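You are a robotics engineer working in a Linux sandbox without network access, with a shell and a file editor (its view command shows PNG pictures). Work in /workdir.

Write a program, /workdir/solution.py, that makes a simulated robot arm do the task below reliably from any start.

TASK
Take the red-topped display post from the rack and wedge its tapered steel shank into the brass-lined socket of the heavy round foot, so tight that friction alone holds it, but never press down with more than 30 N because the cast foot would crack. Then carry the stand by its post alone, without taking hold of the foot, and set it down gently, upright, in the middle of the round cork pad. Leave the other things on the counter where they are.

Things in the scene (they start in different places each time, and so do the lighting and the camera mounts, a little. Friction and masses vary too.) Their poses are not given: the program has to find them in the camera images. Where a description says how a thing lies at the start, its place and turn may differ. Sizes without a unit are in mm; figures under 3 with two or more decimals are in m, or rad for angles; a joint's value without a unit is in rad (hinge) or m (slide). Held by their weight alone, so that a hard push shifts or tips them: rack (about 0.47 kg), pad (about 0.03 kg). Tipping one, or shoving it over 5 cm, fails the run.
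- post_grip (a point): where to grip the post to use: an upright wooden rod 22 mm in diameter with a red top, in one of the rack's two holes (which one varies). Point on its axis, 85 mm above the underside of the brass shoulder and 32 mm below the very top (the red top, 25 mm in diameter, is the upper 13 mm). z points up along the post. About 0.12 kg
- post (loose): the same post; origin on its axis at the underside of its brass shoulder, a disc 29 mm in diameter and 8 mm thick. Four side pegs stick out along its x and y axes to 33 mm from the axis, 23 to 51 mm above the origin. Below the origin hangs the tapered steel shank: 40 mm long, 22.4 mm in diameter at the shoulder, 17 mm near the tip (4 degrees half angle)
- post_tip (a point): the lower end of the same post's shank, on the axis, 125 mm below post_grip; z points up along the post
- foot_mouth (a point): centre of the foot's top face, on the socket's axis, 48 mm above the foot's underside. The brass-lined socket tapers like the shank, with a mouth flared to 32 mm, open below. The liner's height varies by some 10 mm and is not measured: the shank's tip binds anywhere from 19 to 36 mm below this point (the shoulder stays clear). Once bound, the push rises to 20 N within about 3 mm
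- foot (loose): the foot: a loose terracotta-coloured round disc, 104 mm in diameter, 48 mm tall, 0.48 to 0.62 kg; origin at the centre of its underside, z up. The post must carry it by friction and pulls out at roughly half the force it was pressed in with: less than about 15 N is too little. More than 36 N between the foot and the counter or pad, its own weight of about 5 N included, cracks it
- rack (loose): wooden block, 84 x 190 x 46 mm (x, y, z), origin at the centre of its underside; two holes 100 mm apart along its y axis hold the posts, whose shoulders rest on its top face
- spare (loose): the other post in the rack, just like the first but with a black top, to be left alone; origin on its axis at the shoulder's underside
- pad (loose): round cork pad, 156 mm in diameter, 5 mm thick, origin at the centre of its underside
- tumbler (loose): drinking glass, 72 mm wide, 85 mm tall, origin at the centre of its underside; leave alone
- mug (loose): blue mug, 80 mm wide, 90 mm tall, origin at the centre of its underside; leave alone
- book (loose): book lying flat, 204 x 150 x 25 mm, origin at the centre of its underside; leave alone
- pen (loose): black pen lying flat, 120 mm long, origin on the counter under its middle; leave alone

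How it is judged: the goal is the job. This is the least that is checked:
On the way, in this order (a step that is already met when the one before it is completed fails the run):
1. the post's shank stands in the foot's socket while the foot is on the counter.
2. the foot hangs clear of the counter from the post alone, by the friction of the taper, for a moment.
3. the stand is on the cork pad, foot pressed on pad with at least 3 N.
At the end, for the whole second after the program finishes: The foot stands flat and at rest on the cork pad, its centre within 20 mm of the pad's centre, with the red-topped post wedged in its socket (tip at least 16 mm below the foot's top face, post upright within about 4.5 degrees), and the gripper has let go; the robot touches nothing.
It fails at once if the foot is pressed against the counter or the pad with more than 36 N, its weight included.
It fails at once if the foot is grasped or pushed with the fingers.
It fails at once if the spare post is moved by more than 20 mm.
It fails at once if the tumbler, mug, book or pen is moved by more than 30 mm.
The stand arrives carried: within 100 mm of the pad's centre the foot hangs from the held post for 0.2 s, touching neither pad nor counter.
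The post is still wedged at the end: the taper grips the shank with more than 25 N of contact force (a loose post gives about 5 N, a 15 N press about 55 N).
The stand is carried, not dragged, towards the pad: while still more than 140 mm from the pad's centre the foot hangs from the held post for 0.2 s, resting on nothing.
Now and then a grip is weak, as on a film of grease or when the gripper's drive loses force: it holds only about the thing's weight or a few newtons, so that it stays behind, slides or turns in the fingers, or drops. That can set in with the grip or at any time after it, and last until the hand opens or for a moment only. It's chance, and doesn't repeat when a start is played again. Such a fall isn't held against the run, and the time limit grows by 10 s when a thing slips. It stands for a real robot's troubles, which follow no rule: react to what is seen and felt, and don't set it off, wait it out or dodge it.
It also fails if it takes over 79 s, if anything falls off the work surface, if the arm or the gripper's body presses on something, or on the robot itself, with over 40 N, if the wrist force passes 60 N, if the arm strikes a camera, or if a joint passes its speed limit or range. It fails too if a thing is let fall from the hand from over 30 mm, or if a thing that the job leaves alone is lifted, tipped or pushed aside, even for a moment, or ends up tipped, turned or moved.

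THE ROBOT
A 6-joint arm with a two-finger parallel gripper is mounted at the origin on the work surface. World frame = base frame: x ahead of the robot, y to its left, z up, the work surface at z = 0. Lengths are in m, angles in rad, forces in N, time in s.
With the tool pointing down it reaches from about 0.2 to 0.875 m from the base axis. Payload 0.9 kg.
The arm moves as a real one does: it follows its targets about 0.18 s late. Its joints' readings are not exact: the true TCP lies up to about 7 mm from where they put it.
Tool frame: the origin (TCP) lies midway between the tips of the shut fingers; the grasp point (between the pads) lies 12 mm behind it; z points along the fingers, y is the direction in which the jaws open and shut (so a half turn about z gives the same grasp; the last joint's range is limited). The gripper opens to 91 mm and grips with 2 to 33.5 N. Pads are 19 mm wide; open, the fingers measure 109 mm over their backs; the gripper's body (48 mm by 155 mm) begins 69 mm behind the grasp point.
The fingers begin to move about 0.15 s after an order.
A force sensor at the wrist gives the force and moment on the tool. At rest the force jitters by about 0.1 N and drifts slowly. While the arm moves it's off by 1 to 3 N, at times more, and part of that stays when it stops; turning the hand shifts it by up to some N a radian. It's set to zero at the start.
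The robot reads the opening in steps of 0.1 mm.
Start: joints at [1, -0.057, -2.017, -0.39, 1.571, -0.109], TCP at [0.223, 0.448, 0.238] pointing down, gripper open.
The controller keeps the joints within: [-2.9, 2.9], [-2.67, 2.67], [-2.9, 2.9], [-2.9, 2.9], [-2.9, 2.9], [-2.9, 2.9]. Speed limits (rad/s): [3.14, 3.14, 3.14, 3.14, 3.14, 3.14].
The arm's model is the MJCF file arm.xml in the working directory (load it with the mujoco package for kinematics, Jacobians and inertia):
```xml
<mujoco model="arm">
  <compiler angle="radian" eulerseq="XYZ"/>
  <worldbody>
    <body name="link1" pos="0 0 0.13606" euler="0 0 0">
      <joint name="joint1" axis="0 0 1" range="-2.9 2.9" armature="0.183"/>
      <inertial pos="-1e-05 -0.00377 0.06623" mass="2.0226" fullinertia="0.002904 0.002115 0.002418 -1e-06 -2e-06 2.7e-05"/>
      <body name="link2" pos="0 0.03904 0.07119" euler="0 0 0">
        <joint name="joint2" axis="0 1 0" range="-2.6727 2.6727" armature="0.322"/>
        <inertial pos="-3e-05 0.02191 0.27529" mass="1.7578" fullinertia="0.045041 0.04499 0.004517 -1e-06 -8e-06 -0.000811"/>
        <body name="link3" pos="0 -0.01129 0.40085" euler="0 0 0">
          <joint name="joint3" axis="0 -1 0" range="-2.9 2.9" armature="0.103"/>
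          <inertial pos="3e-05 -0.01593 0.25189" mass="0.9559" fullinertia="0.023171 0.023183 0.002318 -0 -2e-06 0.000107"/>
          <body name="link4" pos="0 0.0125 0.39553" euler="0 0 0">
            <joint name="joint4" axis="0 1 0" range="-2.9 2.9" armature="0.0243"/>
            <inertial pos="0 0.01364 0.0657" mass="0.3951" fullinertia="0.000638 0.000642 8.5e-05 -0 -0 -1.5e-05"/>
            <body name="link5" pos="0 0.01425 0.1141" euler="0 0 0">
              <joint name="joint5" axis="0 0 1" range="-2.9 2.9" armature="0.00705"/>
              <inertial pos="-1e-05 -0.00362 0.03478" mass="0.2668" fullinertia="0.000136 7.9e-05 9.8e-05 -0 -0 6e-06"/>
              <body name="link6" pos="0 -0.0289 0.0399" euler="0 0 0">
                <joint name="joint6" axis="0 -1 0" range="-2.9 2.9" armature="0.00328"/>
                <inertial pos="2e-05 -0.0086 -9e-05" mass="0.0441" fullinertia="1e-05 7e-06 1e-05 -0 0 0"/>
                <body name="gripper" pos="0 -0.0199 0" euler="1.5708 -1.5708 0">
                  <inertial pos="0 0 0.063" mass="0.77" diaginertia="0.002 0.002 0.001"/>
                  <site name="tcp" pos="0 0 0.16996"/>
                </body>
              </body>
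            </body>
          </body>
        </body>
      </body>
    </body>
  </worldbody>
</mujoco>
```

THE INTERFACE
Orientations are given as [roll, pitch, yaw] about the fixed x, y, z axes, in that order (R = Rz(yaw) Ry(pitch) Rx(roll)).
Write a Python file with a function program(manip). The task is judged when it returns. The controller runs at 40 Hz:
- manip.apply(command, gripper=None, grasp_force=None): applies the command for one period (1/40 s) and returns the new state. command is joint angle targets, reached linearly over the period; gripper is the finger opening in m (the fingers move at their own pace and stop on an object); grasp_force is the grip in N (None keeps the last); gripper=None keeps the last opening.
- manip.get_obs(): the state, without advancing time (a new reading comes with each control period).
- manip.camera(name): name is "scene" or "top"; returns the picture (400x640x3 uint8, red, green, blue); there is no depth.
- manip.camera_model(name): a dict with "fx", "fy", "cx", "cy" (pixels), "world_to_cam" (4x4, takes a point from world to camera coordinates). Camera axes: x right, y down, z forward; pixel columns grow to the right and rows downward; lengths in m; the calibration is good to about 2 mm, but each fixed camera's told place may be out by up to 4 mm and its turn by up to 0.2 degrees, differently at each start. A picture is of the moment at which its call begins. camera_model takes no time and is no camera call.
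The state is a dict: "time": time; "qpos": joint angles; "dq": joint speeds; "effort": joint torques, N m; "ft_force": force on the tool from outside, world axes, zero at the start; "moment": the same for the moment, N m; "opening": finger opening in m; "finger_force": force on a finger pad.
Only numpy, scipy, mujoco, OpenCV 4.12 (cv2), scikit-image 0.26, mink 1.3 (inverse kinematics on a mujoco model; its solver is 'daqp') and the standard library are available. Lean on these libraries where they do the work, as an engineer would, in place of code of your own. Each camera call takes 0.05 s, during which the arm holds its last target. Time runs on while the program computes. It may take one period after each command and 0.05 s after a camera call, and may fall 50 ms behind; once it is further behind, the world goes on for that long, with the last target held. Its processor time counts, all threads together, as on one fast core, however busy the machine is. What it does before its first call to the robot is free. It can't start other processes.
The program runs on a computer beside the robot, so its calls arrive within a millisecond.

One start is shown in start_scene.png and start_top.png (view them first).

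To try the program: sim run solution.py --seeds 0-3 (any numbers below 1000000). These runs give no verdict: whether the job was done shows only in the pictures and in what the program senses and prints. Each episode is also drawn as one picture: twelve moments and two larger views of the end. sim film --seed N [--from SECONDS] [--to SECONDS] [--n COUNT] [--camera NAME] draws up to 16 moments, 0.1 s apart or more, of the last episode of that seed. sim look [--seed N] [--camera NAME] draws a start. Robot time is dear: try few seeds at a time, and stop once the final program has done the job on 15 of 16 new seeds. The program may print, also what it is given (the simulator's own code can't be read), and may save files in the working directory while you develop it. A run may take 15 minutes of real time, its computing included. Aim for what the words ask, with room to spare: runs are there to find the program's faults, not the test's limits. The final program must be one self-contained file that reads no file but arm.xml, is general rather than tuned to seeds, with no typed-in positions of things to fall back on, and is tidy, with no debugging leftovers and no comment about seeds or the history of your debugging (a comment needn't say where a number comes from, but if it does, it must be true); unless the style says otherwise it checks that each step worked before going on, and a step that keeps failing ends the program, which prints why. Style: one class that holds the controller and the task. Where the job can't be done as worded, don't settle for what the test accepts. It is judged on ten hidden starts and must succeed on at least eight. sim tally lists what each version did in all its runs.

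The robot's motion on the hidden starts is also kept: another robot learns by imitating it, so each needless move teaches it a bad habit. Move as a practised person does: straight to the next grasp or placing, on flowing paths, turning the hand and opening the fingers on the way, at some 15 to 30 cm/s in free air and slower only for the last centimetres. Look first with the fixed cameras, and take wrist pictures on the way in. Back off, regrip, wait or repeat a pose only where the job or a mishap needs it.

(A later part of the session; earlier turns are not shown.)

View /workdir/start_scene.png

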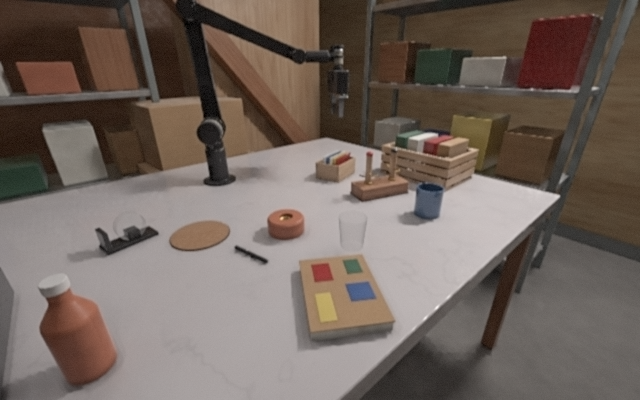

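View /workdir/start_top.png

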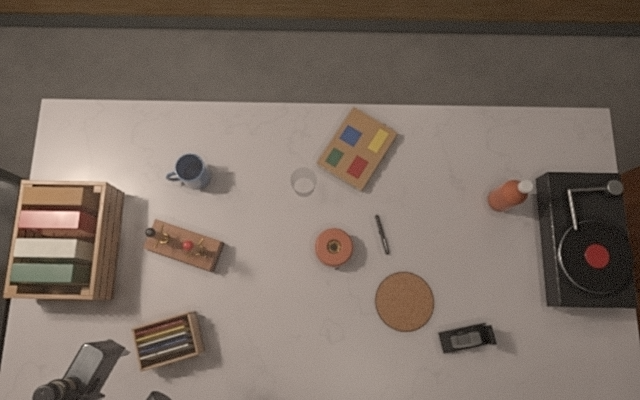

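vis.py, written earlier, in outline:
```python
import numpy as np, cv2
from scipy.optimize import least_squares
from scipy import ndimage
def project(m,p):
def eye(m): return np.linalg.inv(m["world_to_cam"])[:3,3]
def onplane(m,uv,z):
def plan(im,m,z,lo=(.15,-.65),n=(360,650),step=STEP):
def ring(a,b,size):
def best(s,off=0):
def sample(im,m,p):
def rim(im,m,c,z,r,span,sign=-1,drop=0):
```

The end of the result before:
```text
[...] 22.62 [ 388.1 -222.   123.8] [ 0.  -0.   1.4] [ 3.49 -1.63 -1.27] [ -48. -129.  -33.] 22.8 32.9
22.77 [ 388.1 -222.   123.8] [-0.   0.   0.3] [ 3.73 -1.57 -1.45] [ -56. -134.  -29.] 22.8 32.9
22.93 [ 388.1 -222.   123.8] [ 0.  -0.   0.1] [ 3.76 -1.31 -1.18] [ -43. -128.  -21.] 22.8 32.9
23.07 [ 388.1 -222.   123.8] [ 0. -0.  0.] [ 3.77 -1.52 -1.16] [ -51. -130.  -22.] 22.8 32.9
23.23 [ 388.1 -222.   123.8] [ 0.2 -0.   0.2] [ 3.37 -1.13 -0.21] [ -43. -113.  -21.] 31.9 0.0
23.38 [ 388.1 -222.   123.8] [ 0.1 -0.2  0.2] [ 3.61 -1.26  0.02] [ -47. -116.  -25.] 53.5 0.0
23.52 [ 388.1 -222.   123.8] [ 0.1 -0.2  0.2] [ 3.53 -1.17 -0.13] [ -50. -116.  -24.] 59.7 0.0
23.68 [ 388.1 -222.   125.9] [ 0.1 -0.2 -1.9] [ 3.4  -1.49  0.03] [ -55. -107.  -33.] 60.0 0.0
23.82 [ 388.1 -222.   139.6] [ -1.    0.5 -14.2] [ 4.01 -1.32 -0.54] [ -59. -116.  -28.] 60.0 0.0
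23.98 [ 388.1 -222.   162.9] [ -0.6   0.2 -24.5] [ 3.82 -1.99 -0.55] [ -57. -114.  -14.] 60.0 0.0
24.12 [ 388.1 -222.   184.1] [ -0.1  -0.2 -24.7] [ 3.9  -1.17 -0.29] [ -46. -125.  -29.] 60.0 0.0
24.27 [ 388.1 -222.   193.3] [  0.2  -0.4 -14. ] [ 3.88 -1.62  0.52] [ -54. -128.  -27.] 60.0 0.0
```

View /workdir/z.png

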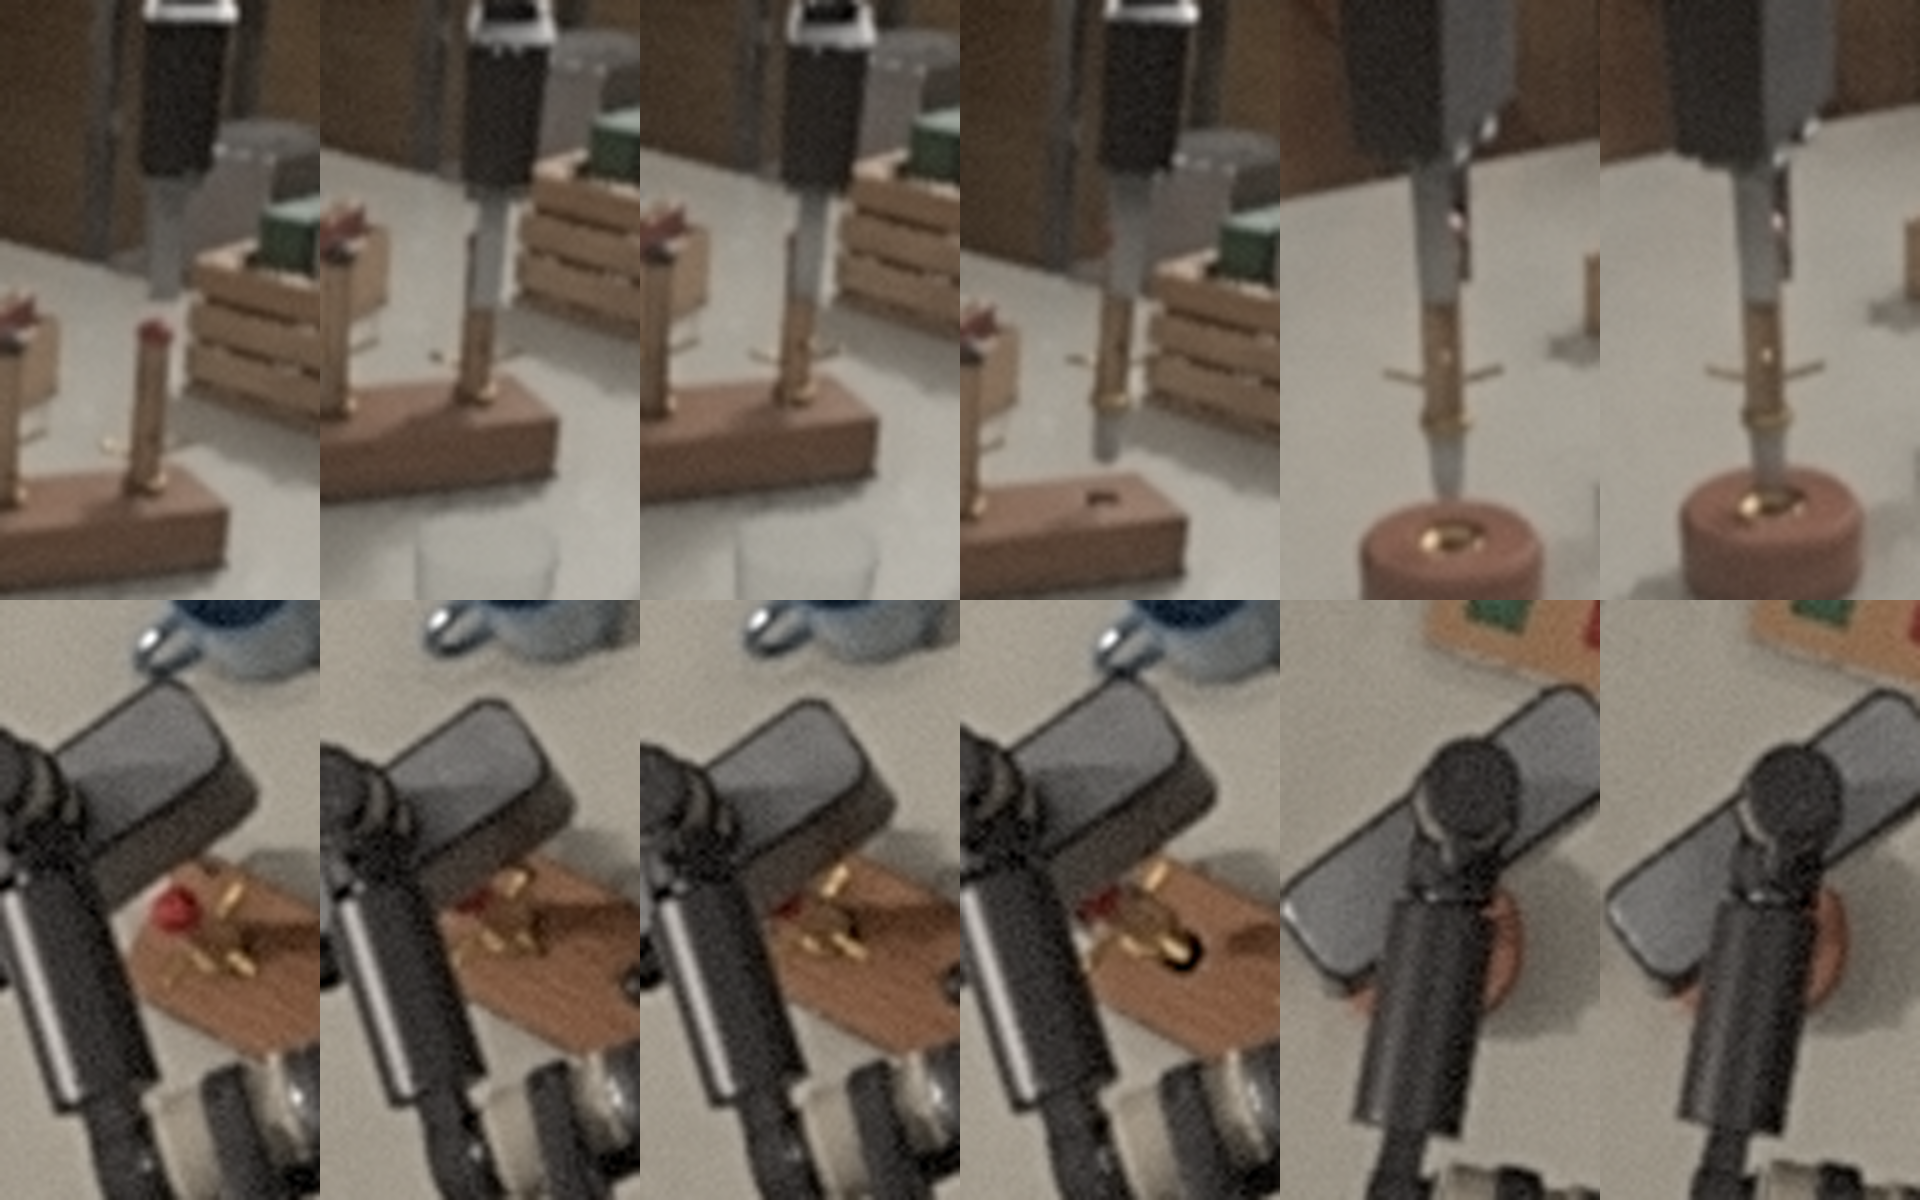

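```bash
cd /workdir; cat > t3.py <<'E'
import pickle
from vis import *
e=pickle.load(open("data/e0.pkl","rb"))
rows=[]
def box(T,h): return np.array([[x,y,-h] for x,y in((.024,.0775),(-.024,.0775),(-.024,-.0775),(.024,-.0775))])@T[:3,:3].T+T[:3,3]
for n in("top","scene"):
  ims=[]
  for p in [e["pics"][i] for i in (1,5,9)]:
    m=e["M"][n];T=p["T"]
    u,v=project(m,T[:3,3]+[0,0,.12]).round().astype(int); im=np.pad(p[n],((100,100),(100,100),(0,0)))
    im=cv2.resize(im[v+47:v+153,u+47:u+153],None,fx=6,fy=6,interpolation=cv2.INTER_CUBIC); im=cv2.convertScaleAbs(im,alpha=1.4)
    for h,c in((.081,(255,0,0)),(.15,(0,255,0))):
        q=(project(m,box(T,h))-[u-53,v-53]+.5)*6-.5; cv2.polylines(im,[q.round().astype(np.int32)],True,c,1)
    ims.append(im)
  rows.append(np.hstack(ims))
cv2.imwrite("z.png",np.vstack(rows)[...,::-1])
E
python3 t3.py
```

View /workdir/z.png

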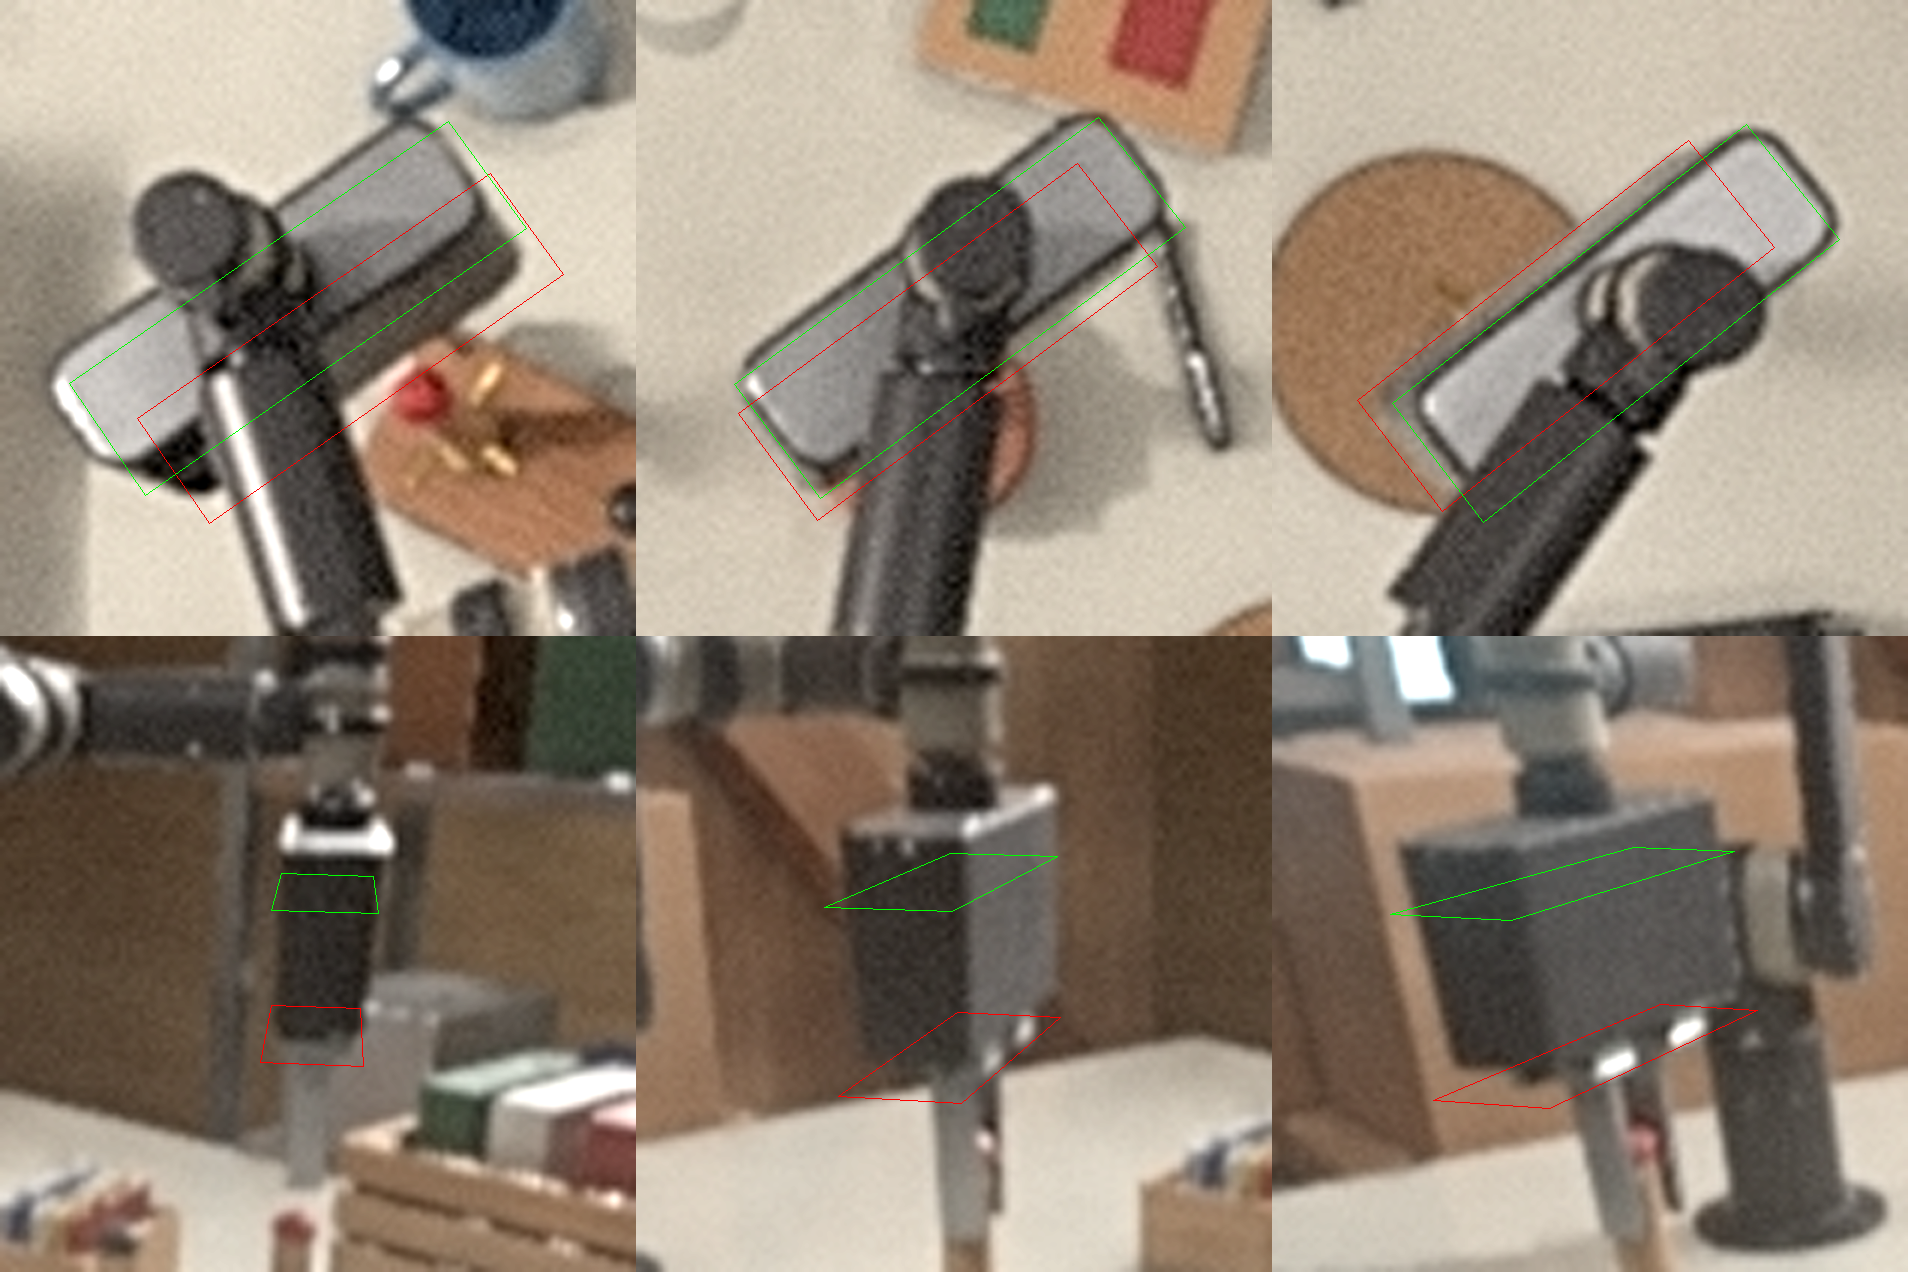

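```bash
cd /workdir; cat > t4.py <<'E'
import pickle,sys
from vis import *
e=pickle.load(open("data/e0.pkl","rb"))
ims=[]
x,y=np.mgrid[-.05:.05:.0003,-.095:.095:.0003]
for p in e["pics"][1:10]:
    T=p["T"];P=np.dstack([x,y,x*0-.17])@T[:3,:3].T+T[:3,3]
    im=sample(p["top"].mean(2),e["M"]["top"],P); im=cv2.cvtColor(np.clip(im*1.5,0,255).astype(np.uint8),cv2.COLOR_GRAY2BGR)
    cv2.rectangle(im,(int(.02/.0003),int(.026/.0003)),(int(.17/.0003),int(.074/.0003)),(0,255,0)); ims.append(im)
cv2.imwrite("z.png",np.vstack([np.hstack(ims[i:i+3]) for i in (0,3,6)]))
E
python3 t4.py
```

View /workdir/z.png

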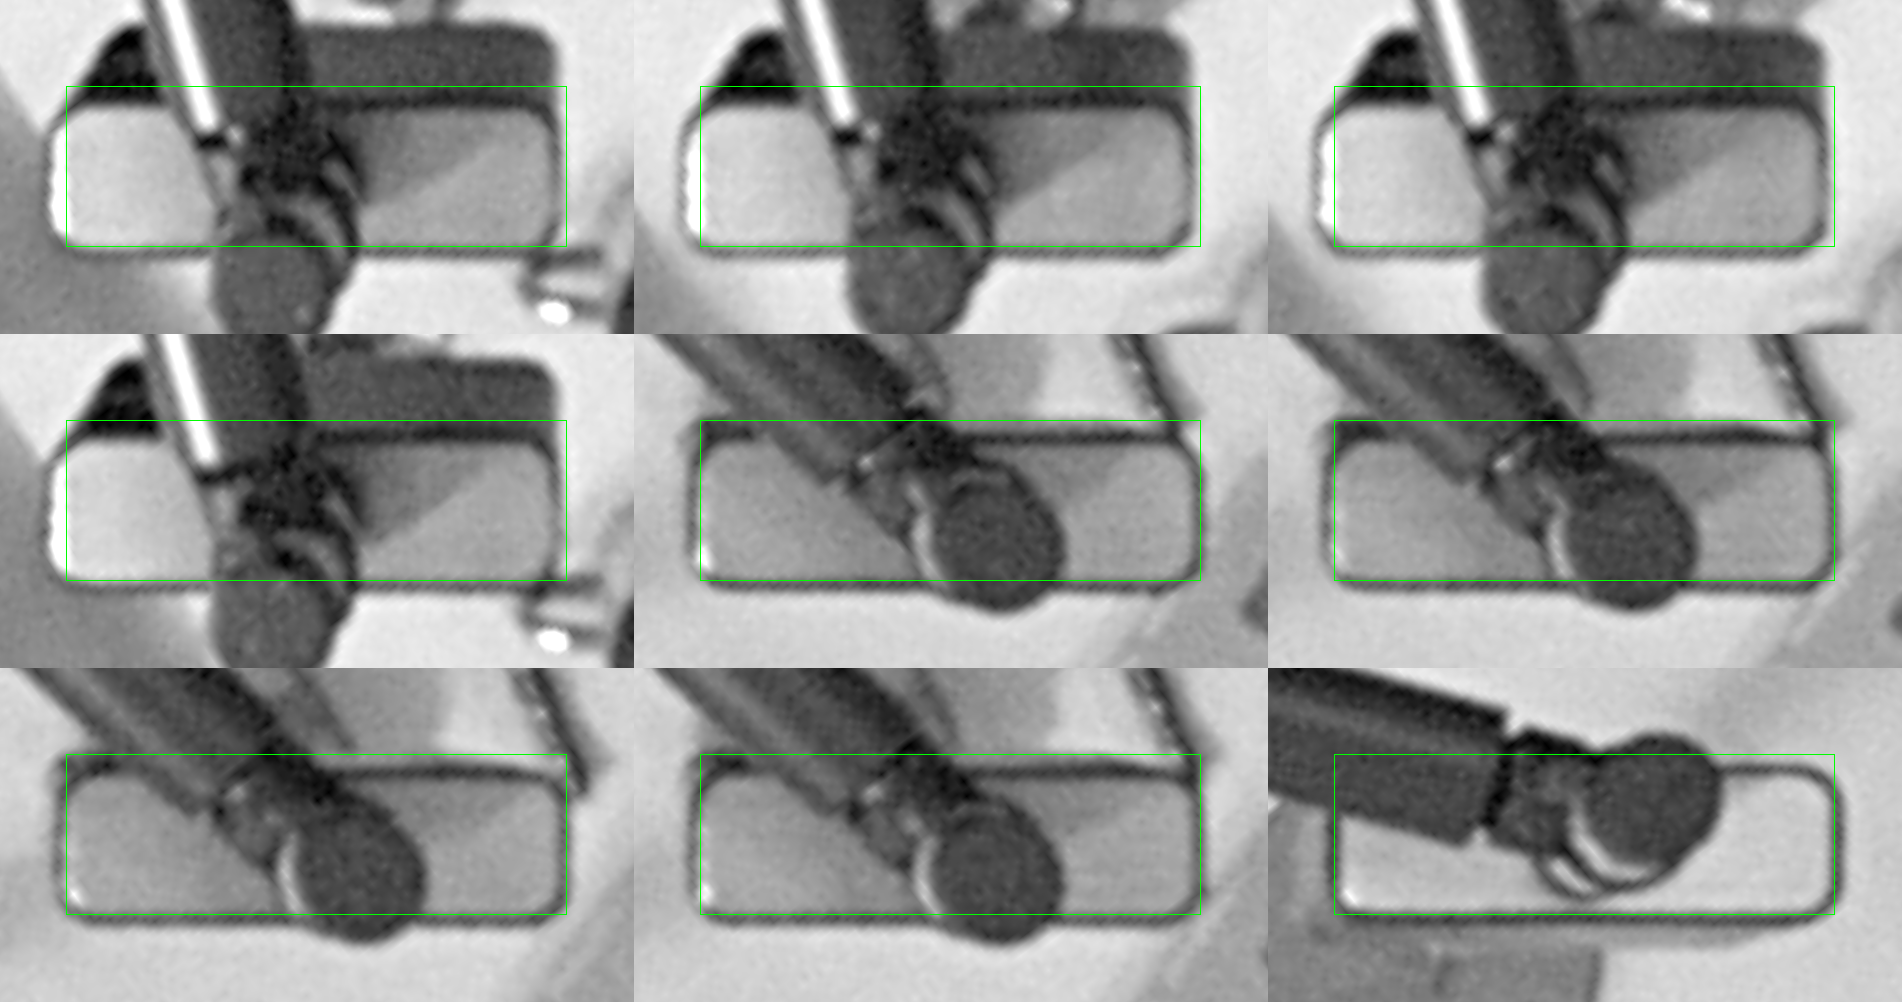

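```bash
cd /workdir; cat > solution.py <<'E'
"""Wedge the red-topped post into the foot and carry the stand to the cork pad."""
from collections import deque

import cv2
import mink
import mujoco
import numpy as np
from scipy import interpolate, ndimage, optimize

DT = 1 / 40
UP = np.array([0.0, 0.0, 1.0])

# Things (m). Heights on the post are counted from its tip.
RACK_TIP_Z = 0.006
POST_LENGTH = 0.157
CAP_HEIGHT = 0.1505
CAP_RADIUS = 0.0125
TCP_HEIGHT = 0.113
HOLE_SPACING = 0.100
FOOT_HEIGHT, FOOT_RADIUS, MOUTH_RADIUS = 0.048, 0.052, 0.016
PAD_HEIGHT, PAD_RADIUS = 0.005, 0.078

# Hand (m, N): the dark rim of its top plate serves as a marker for the top camera.
PLATE_HEIGHT, PLATE_HALF, PLATE_CORNER = 0.170, (0.023, 0.0765), 0.010
SENSOR_TO_TIP = 0.28
OPEN, GRIP_FORCE = 0.060, 33.5

# Motion (m, s, N).
SPEED, ACCELERATION = 0.28, 0.7
PRESS_FORCE = 23.0
CARRY_HEIGHT = 0.036

# Part of the counter that is searched, and the cell size of its plan view (m).
PLAN_LOW, PLAN_HIGH, CELL = np.array([0.15, -0.65]), np.array([0.87, 0.65]), 0.002


class StandBuilder:
    """The arm's controller, the picture processing and the steps of the job."""

    def __init__(self, manip):
        self.manip = manip
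        model = mujoco.MjModel.from_xml_path("arm.xml")
        self.commanded = mink.Configuration(model)
        self.measured = mink.Configuration(model)
        self.ik_task = mink.FrameTask("tcp", "site", position_cost=1.0, orientation_cost=1.0)
        self.lens = {name: self.projection(manip.camera_model(name)) for name in ("top", "scene")}
        self.obs = manip.get_obs()
        self.commanded.update(self.obs["qpos"])
        hand = self.hand()
        self.target = hand[:3, 3].copy()
        self.yaw = np.arctan2(hand[1, 0], hand[0, 0])
        self.opening = None
        self.wrenches = deque([np.r_[self.obs["ft_force"], self.obs["moment"]]], maxlen=8)
        self.seen_offset = np.zeros(3)  # where the top camera sees the hand, less where the joints put it

    # ------------------------------------------------------------------ control

    def hand(self):
        """Pose of the TCP by the joints' readings."""
        self.measured.update(self.obs["qpos"])
        return self.measured.get_transform_frame_to_world("tcp", "site").as_matrix()

    def wrench(self, periods=1):
        """Force and moment at the wrist, averaged over the last periods."""
        return np.mean(list(self.wrenches)[-periods:], axis=0)

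    def tick(self):
        """Send the present target, hand pointing down, for one period."""
        turn = mink.SO3.from_rpy_radians(np.pi, 0.0, self.yaw)
        self.ik_task.set_target(mink.SE3.from_rotation_and_translation(turn, self.target))
        for _ in range(2):
            step = mink.solve_ik(self.commanded, [self.ik_task], 1.0, "daqp", 1e-8)
            self.commanded.integrate_inplace(step, 1.0)
        self.obs = self.manip.apply(self.commanded.q, self.opening, GRIP_FORCE)
        self.wrenches.append(np.r_[self.obs["ft_force"], self.obs["moment"]])

    def wait(self, seconds, until=lambda: False):
        """Hold the target; True as soon as the condition is met."""
        for _ in range(round(seconds / DT)):
            self.tick()
            if until():
                return True
        return False

    def glide(self, *corners, yaw=None, speed=SPEED, end_speed=0.0, abort=lambda: False):
        """Follow a smooth curve that cuts the corners and ends at the last; False if aborted."""
        points = np.array([self.target, *corners])
        degree = min(2, len(points) - 1)
        knots = np.r_[[0] * degree, np.linspace(0, 1, len(points) - degree + 1), [1] * degree]
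        path = interpolate.BSpline(knots, points, degree)(np.linspace(0, 1, 200))
        steps = np.maximum(np.linalg.norm(np.diff(path, axis=0), axis=1), 1e-9)
        arc = np.r_[0, np.cumsum(steps)]
        bend = np.linalg.norm(np.gradient(np.gradient(path, arc, axis=0), arc, axis=0), axis=1)
        limit = np.minimum(speed ** 2, ACCELERATION / np.maximum(bend, 1e-6))
        limit[0], limit[-1] = 0.0, end_speed ** 2
        pace = np.sqrt(np.min(limit + 2 * ACCELERATION * np.abs(arc[:, None] - arc), axis=1))
        times = np.r_[0, np.cumsum(2 * steps / (pace[1:] + pace[:-1]))]
        count = int(np.ceil(times[-1] / DT))
        along = interpolate.CubicHermiteSpline(times, arc, pace)(np.linspace(0, times[-1], count + 1)[1:])
        start_yaw = self.yaw
        for distance in along:
            self.target = np.array([np.interp(distance, arc, axis) for axis in path.T])
            if yaw is not None:
                self.yaw = start_yaw + (yaw - start_yaw) * distance / arc[-1]
            self.tick()
            if abort():
                return False
        return True

    # ------------------------------------------------------------------- vision

    @staticmethod
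    def projection(model):
        """The 3x4 matrix that takes world points to pixels."""
        lens = np.array([[model["fx"], 0, model["cx"]], [0, model["fy"], model["cy"]], [0, 0, 1]])
        return lens @ np.asarray(model["world_to_cam"])[:3]

    def eye(self, camera):
        return -np.linalg.solve(self.lens[camera][:, :3], self.lens[camera][:, 3])

    def rectify(self, image, camera, origin, down, right, shape):
        """The picture redrawn on a plane: cell (i, j) shows origin + i * down + j * right."""
        plane = np.vstack([np.column_stack([right, down, origin]), [0, 0, 1]])
        return cv2.warpPerspective(image, self.lens[camera] @ plane, shape[::-1],
                                   flags=cv2.INTER_LINEAR | cv2.WARP_INVERSE_MAP,
                                   borderMode=cv2.BORDER_REPLICATE)

    def plan(self, image, z):
        """The top picture redrawn on the level plane at height z."""
        shape = tuple(np.round((PLAN_HIGH - PLAN_LOW) / CELL).astype(int))
        return self.rectify(image, "top", [*PLAN_LOW, z], [CELL, 0, 0], [0, CELL, 0], shape)

    def sample(self, image, xy, z):
        """Values of the top picture at places xy on the level plane at height z."""
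        lens = self.lens["top"]
        pixel = xy @ lens[:, :2].T + z * lens[:, 2] + lens[:, 3]
        rows, columns = pixel[..., 1] / pixel[..., 2], pixel[..., 0] / pixel[..., 2]
        return ndimage.map_coordinates(image, [rows, columns], order=1, mode="nearest")

    @staticmethod
    def ring(inner, outer, half_size):
        cells = round(half_size / CELL)
        radius = CELL * np.hypot(*np.mgrid[-cells:cells + 1, -cells:cells + 1])
        return ((radius >= inner) & (radius <= outer)).astype(np.float32)

    @staticmethod
    def peak(score):
        index = np.unravel_index(np.argmax(score), score.shape)
        return np.array(index), score[index]

    @staticmethod
    def spokes(count):
        angles = np.linspace(0, 2 * np.pi, count, endpoint=False)
        return np.column_stack([np.cos(angles), np.sin(angles)])

    def find_disc(self, image, z, inner, outer):
        """Best place for a bright disc or ring, and its correlation."""
        template = self.ring(inner, outer, outer + 0.015)
        index, score = self.peak(cv2.matchTemplate(self.plan(image, z), template, cv2.TM_CCOEFF_NORMED))
        return PLAN_LOW + CELL * (index + len(template) // 2), score

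    def fit_circle(self, image, centre, z, radius):
        """Refine the centre of a circle that is brighter inside than outside."""
        spokes = self.spokes(72)
        radii = radius + np.arange(-0.006, 0.006, 0.00025)
        for _ in range(2):
            profiles = self.sample(image, centre + spokes[:, None] * radii[:, None], z)
            slopes = ndimage.gaussian_filter1d(profiles, 6, axis=1, order=1, mode="nearest")
            edge = 1e3 * (radii[slopes.argmin(axis=1)] - radius)
            fit = optimize.least_squares(lambda x: edge - x[2] - spokes @ x[:2], np.zeros(3),
                                         loss="cauchy", f_scale=0.7)
            centre = centre + 1e-3 * fit.x[:2]
        return centre

    def colours(self):
        """Red, green and blue of a new top picture, with the counter as white."""
        image = self.manip.camera("top").astype(np.float32)
        white = np.median(self.plan(image, 0.0)[::4, ::4].reshape(-1, 3), axis=0)
        return cv2.split(cv2.GaussianBlur(image / white, (0, 0), 0.7) + 0.03)

    def find_foot(self, red, green):
        redness = np.log(red / green)
        centre, score = self.find_disc(redness, FOOT_HEIGHT, MOUTH_RADIUS, FOOT_RADIUS)
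        if score < 0.6:
            raise RuntimeError("the foot is not to be seen")
        # The foot's side and the socket's flare bias the two circles in opposite directions.
        outline = self.fit_circle(red - green, centre, FOOT_HEIGHT, FOOT_RADIUS)
        mouth = self.fit_circle(-redness, outline, FOOT_HEIGHT, MOUTH_RADIUS)
        return (outline + mouth) / 2

    def find_pad(self, red, blue):
        centre, score = self.find_disc(np.log(red / blue), PAD_HEIGHT, 0.0, PAD_RADIUS)
        if score < 0.7:
            raise RuntimeError("the pad is not to be seen")
        return self.fit_circle(red - blue, centre, PAD_HEIGHT, PAD_RADIUS)

    def find_cap(self, red, green, z):
        """The red top: a small spot that is redder than everything around it."""
        view = cv2.GaussianBlur(self.plan(red - green, z), (0, 0), 1.5)
        around = cv2.dilate(view, self.ring(0.017, 0.020, 0.020).astype(np.uint8))
        index, score = self.peak(view - around)
        if score < 0.08:
            raise RuntimeError("the red top is not to be seen")
        return self.fit_circle(red - green, PLAN_LOW + CELL * index, z, CAP_RADIUS)

    def find_spare(self, red, post):
        """The black top: the darkest spot one hole spacing from the red one."""
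        places = post + HOLE_SPACING * self.spokes(360)
        shades = self.sample(cv2.GaussianBlur(red, (0, 0), 2), places, RACK_TIP_Z + CAP_HEIGHT)
        return places[shades.argmin()]

    def sight_hand(self):
        """Measure how far from its reckoned place the top camera sees the hand."""
        hand = self.hand()
        shade = np.log(self.manip.camera("top").mean(axis=2, dtype=np.float32) + 10)
        cell, reach = 0.0005, 32
        half = np.round((np.array(PLATE_HALF) + 0.006) / cell).astype(int)
        x, y = cell * np.abs(np.mgrid[-half[0]:half[0] + 1, -half[1]:half[1] + 1])
        beyond = np.dstack([x, y]) - PLATE_HALF + PLATE_CORNER
        outside = np.linalg.norm(np.maximum(beyond, 0), axis=2) - PLATE_CORNER
        rim = (np.exp(-(outside / 0.001) ** 2) * (y > 0.025)).astype(np.float32)
        corner = hand @ np.r_[-cell * (half + reach), -PLATE_HEIGHT, 1]
        view = self.rectify(shade, "top", corner[:3], cell * hand[:3, 0], cell * hand[:3, 1],
                            tuple(2 * (half + reach) + 1))
        lines = np.clip(cv2.GaussianBlur(view, (0, 0), 5) - cv2.GaussianBlur(view, (0, 0), 1.5), -0.15, 0.15)
        index, score = self.peak(cv2.matchTemplate(lines, rim / rim.sum(), cv2.TM_CCORR))
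        if score > 0.04:
            self.seen_offset[:2] = hand[:2, :2] @ (cell * (index - reach))
        return score

    # --------------------------------------------------------------------- task

    def above(self, place, z):
        """The target that puts the TCP over a place seen by the top camera."""
        return np.array([*place, z]) - self.seen_offset

    def holding(self):
        return 0.018 < self.obs["opening"] < 0.028

    def survey(self):
        red, green, blue = self.colours()
        self.foot = self.find_foot(red, green)
        self.pad = self.find_pad(red, blue)
        self.post = self.find_cap(red, green, RACK_TIP_Z + CAP_HEIGHT)
        self.spare = self.find_spare(red, self.post)

    def grasp(self, place, tip_z):
        """Come down over the upright post and take hold of it."""
        view = self.eye("scene")[:2] - self.foot
        self.opening = OPEN
        hover = self.above(place, tip_z + POST_LENGTH + 0.022)
        self.glide(hover + 0.04 * UP, hover, yaw=np.arctan2(view[1], view[0]) + np.pi / 2, end_speed=0.05)
        self.sight_hand()
        grip = self.above(place, tip_z + TCP_HEIGHT)
        self.glide(grip + 0.045 * UP, grip, speed=0.15)
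        self.opening = 0.0
        self.wait(1.0, until=lambda: self.obs["finger_force"] > 0.8 * GRIP_FORCE)
        return self.holding()

    def bring_to_socket(self):
        """Draw the post from the rack and swing it, round the spare, to just over the socket."""
        high = TCP_HEIGHT + 0.110
        corners = [self.above(self.post, high)]
        route = self.foot - self.post
        ahead = route / np.linalg.norm(route)
        left = np.array([-ahead[1], ahead[0]])
        along, across = (self.spare - self.post) @ ahead, (self.spare - self.post) @ left
        if along > 0 and abs(across) < 0.065:
            side = -np.copysign(0.08, across) * left
            corners += [self.above(self.spare + side - 0.03 * ahead, high),
                        self.above(self.spare + side + 0.03 * ahead, high)]
        hover = self.above(self.foot, TCP_HEIGHT + FOOT_HEIGHT + 0.022)
        return self.glide(*corners, self.above(self.foot, high), hover, end_speed=0.04,
                          abort=lambda: not self.holding())

    def press(self):
        self.sight_hand()
        self.glide(self.above(self.foot, TCP_HEIGHT + FOOT_HEIGHT + 0.010),
                   self.above(self.foot, TCP_HEIGHT + FOOT_HEIGHT + 0.002), speed=0.04, end_speed=0.015)
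        self.free = self.wrench(8)
        for _ in range(round(8 / DT)):
            load = self.wrench() - self.free
            sideways = np.array([-load[4], load[3]]) / SENSOR_TO_TIP
            self.target[:2] += DT * np.clip(0.001 * sideways, -0.006, 0.006)
            self.target[2] -= DT * np.clip(0.0006 * (PRESS_FORCE + 1 - load[2]), -0.01, 0.014)
            self.tick()
            if (self.wrench(2) - self.free)[2] > PRESS_FORCE - 1:
                return True
        return False

    def carry(self):
        base = self.hand()[2, 3] + 0.001
        high = base + CARRY_HEIGHT
        up = np.r_[self.target[:2], high]
        route = self.above(self.pad, high) - up
        ahead = route / np.linalg.norm(route)
        self.glide(up, up + 0.05 * ahead, up + route - 0.04 * ahead, up + route,
                   self.above(self.pad, base + PAD_HEIGHT + 0.012), speed=0.22, end_speed=0.012)

    def set_down(self):
        self.wait(0.3)
        hanging = self.wrench(6)[2]
        for _ in range(round(4 / DT)):
            self.target[2] -= DT * 0.012
            self.tick()
            if self.wrench()[2] - hanging > 2.0:
                break
        self.target[2] = self.hand()[2, 3]
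        self.wait(0.5)
        self.opening = OPEN
        self.wait(0.35)
        self.glide(self.target + 0.08 * UP)

    def run(self):
        self.survey()
        self.grasp(self.post, RACK_TIP_Z)
        self.bring_to_socket()
        self.press()
        self.carry()
        self.set_down()


def program(manip):
    try:
        StandBuilder(manip).run()
    except RuntimeError as reason:
        print(f"Stopped: {reason}")
E
cat > devtail.py <<'E'

import pickle, os, sys, traceback
class Spy:
    def __init__(s,m): s.m=m; s.log=[]; s.pics=[]; s.b=None; s.ev=[]
    def __getattr__(s,k): return getattr(s.m,k)
    def camera(s,n):
        im=s.m.camera(n); s.pics.append(dict(name=n,im=im,T=s.b.hand(),t=s.b.obs["time"])); return im
    def apply(s,q,g=None,f=None):
        g,f=FAULT(s,g,f)
        o=s.m.apply(q,g,f); b=s.b; b.obs=o
        s.log.append(np.r_[o["time"],b.target,b.hand()[:3,3],o["ft_force"],o["moment"],o["opening"],o["finger_force"]]); return o
def FAULT(s,g,f): return g,f
def program(manip):
    s=Spy(manip); b=s.b=StandBuilder(s)
    def wrap(n):
        f=getattr(b,n)
        def w(*a,**k):
            t=b.obs["time"]; s.phase=n; s.t0=t; r=f(*a,**k); s.ev.append((n,t,b.obs["time"]))
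            out.append(f"{n}[{t:.1f}]="+(str(np.round(r,4)) if r is not None else "")+(str((b.seen_offset[:2]*1e3).round(1)) if n=="sight_hand" else "")); return r
        setattr(b,n,w)
    out=[]
    for n in "survey grasp sight_hand sight_post bring_to_socket enter press lift carry set_down regrip release recover look_again stand_up".split():
        if hasattr(b,n): wrap(n)
    try: b.run()
    except RuntimeError as e: print("Stopped",e)
    except Exception: print(traceback.format_exc())
    finally:
        k=len([f for f in os.listdir("data") if f.startswith("r")])
        print("r%d"%k," ".join(out))
        pickle.dump(dict(M={n:manip.camera_model(n) for n in("top","scene")},log=np.array(s.log),pics=s.pics,ev=s.ev,things={k:getattr(b,k,None) for k in("foot","pad","post","spare")}),open(f"data/r{k}.pkl","wb"))
E
cat > lg.py <<'E'
import pickle,sys,numpy as np
np.set_printoptions(linewidth=220,suppress=True,precision=1)
e=pickle.load(open(f"data/r{sys.argv[1]}.pkl","rb")); L=e["log"]; L=L[(L[:,0]>=float(sys.argv[2]))&(L[:,0]<=float(sys.argv[3]))]
for l in L[::int(sys.argv[4])]: print("%.2f"%l[0],(l[4:7]*1e3),((l[1:4]-l[4:7])*1e3),l[7:10],(l[10:12]*1e3).round().astype(int),"%.1f %.1f"%(l[13]*1e3,l[14]))
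E
cat solution.py devtail.py > dev.py; sim run dev.py --seeds 0-1; python3 lg.py 0 2.5 20 3
```

```text
seed 0: ran (4.25 s)
  peaks (forces smoothed over 0.04 s; joint_speed as a share of its limit): {'wrist_N': 2.86, 'joint_speed': 0.16}
  printed:
    Traceback (most recent call last):
      File "/workdir/dev.py", line 351, in program
        try: b.run()
             ~~~~~^^
      File "/workdir/dev.py", line 316, in run
        self.grasp(self.post, RACK_TIP_Z)
        ~~~~~~~~~~^^^^^^^^^^^^^^^^^^^^^^^
      File "/workdir/dev.py", line 346, in w
        out.append(f"{n}[{t:.1f}]="+(str(np.round(r,4)) if r is not None else "")+(str((b.seen_offset[:2]*1e3).round(1)) if n=="sight_hand" else "")); return r
                                         ~~~~~~~~^^^^^
    numpy._core._exceptions._UFuncOutputCastingError: Cannot cast ufunc 'multiply' output from dtype('float64') to dtype('bool') with casting rule 'same_kind'
    
    r1 survey[0.0]= sight_hand[1.8]=0.102[-0.6  5.3]
seed 1: ran (3.7 s)
  peaks (forces smoothed over 0.04 s; joint_speed as a share of its limit): {'wrist_N': 2.83, 'joint_speed': 0.15}
  printed:
    Traceback (most recent call last):
      File "/workdir/dev.py", line 351, in program
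        try: b.run()
             ~~~~~^^
      File "/workdir/dev.py", line 316, in run
        self.grasp(self.post, RACK_TIP_Z)
        ~~~~~~~~~~^^^^^^^^^^^^^^^^^^^^^^^
      File "/workdir/dev.py", line 346, in w
        out.append(f"{n}[{t:.1f}]="+(str(np.round(r,4)) if r is not None else "")+(str((b.seen_offset[:2]*1e3).round(1)) if n=="sight_hand" else "")); return r
                                         ~~~~~~~~^^^^^
    numpy._core._exceptions._UFuncOutputCastingError: Cannot cast ufunc 'multiply' output from dtype('float64') to dtype('bool') with casting rule 'same_kind'
    
    r0 survey[0.0]= sight_hand[1.2]=0.104[-4.3  5.5]
seed 0 drawn, picture: /workdir/pics/film_15_0.png
seed 1 drawn, picture: /workdir/pics/film_15_1.png
2 run
```

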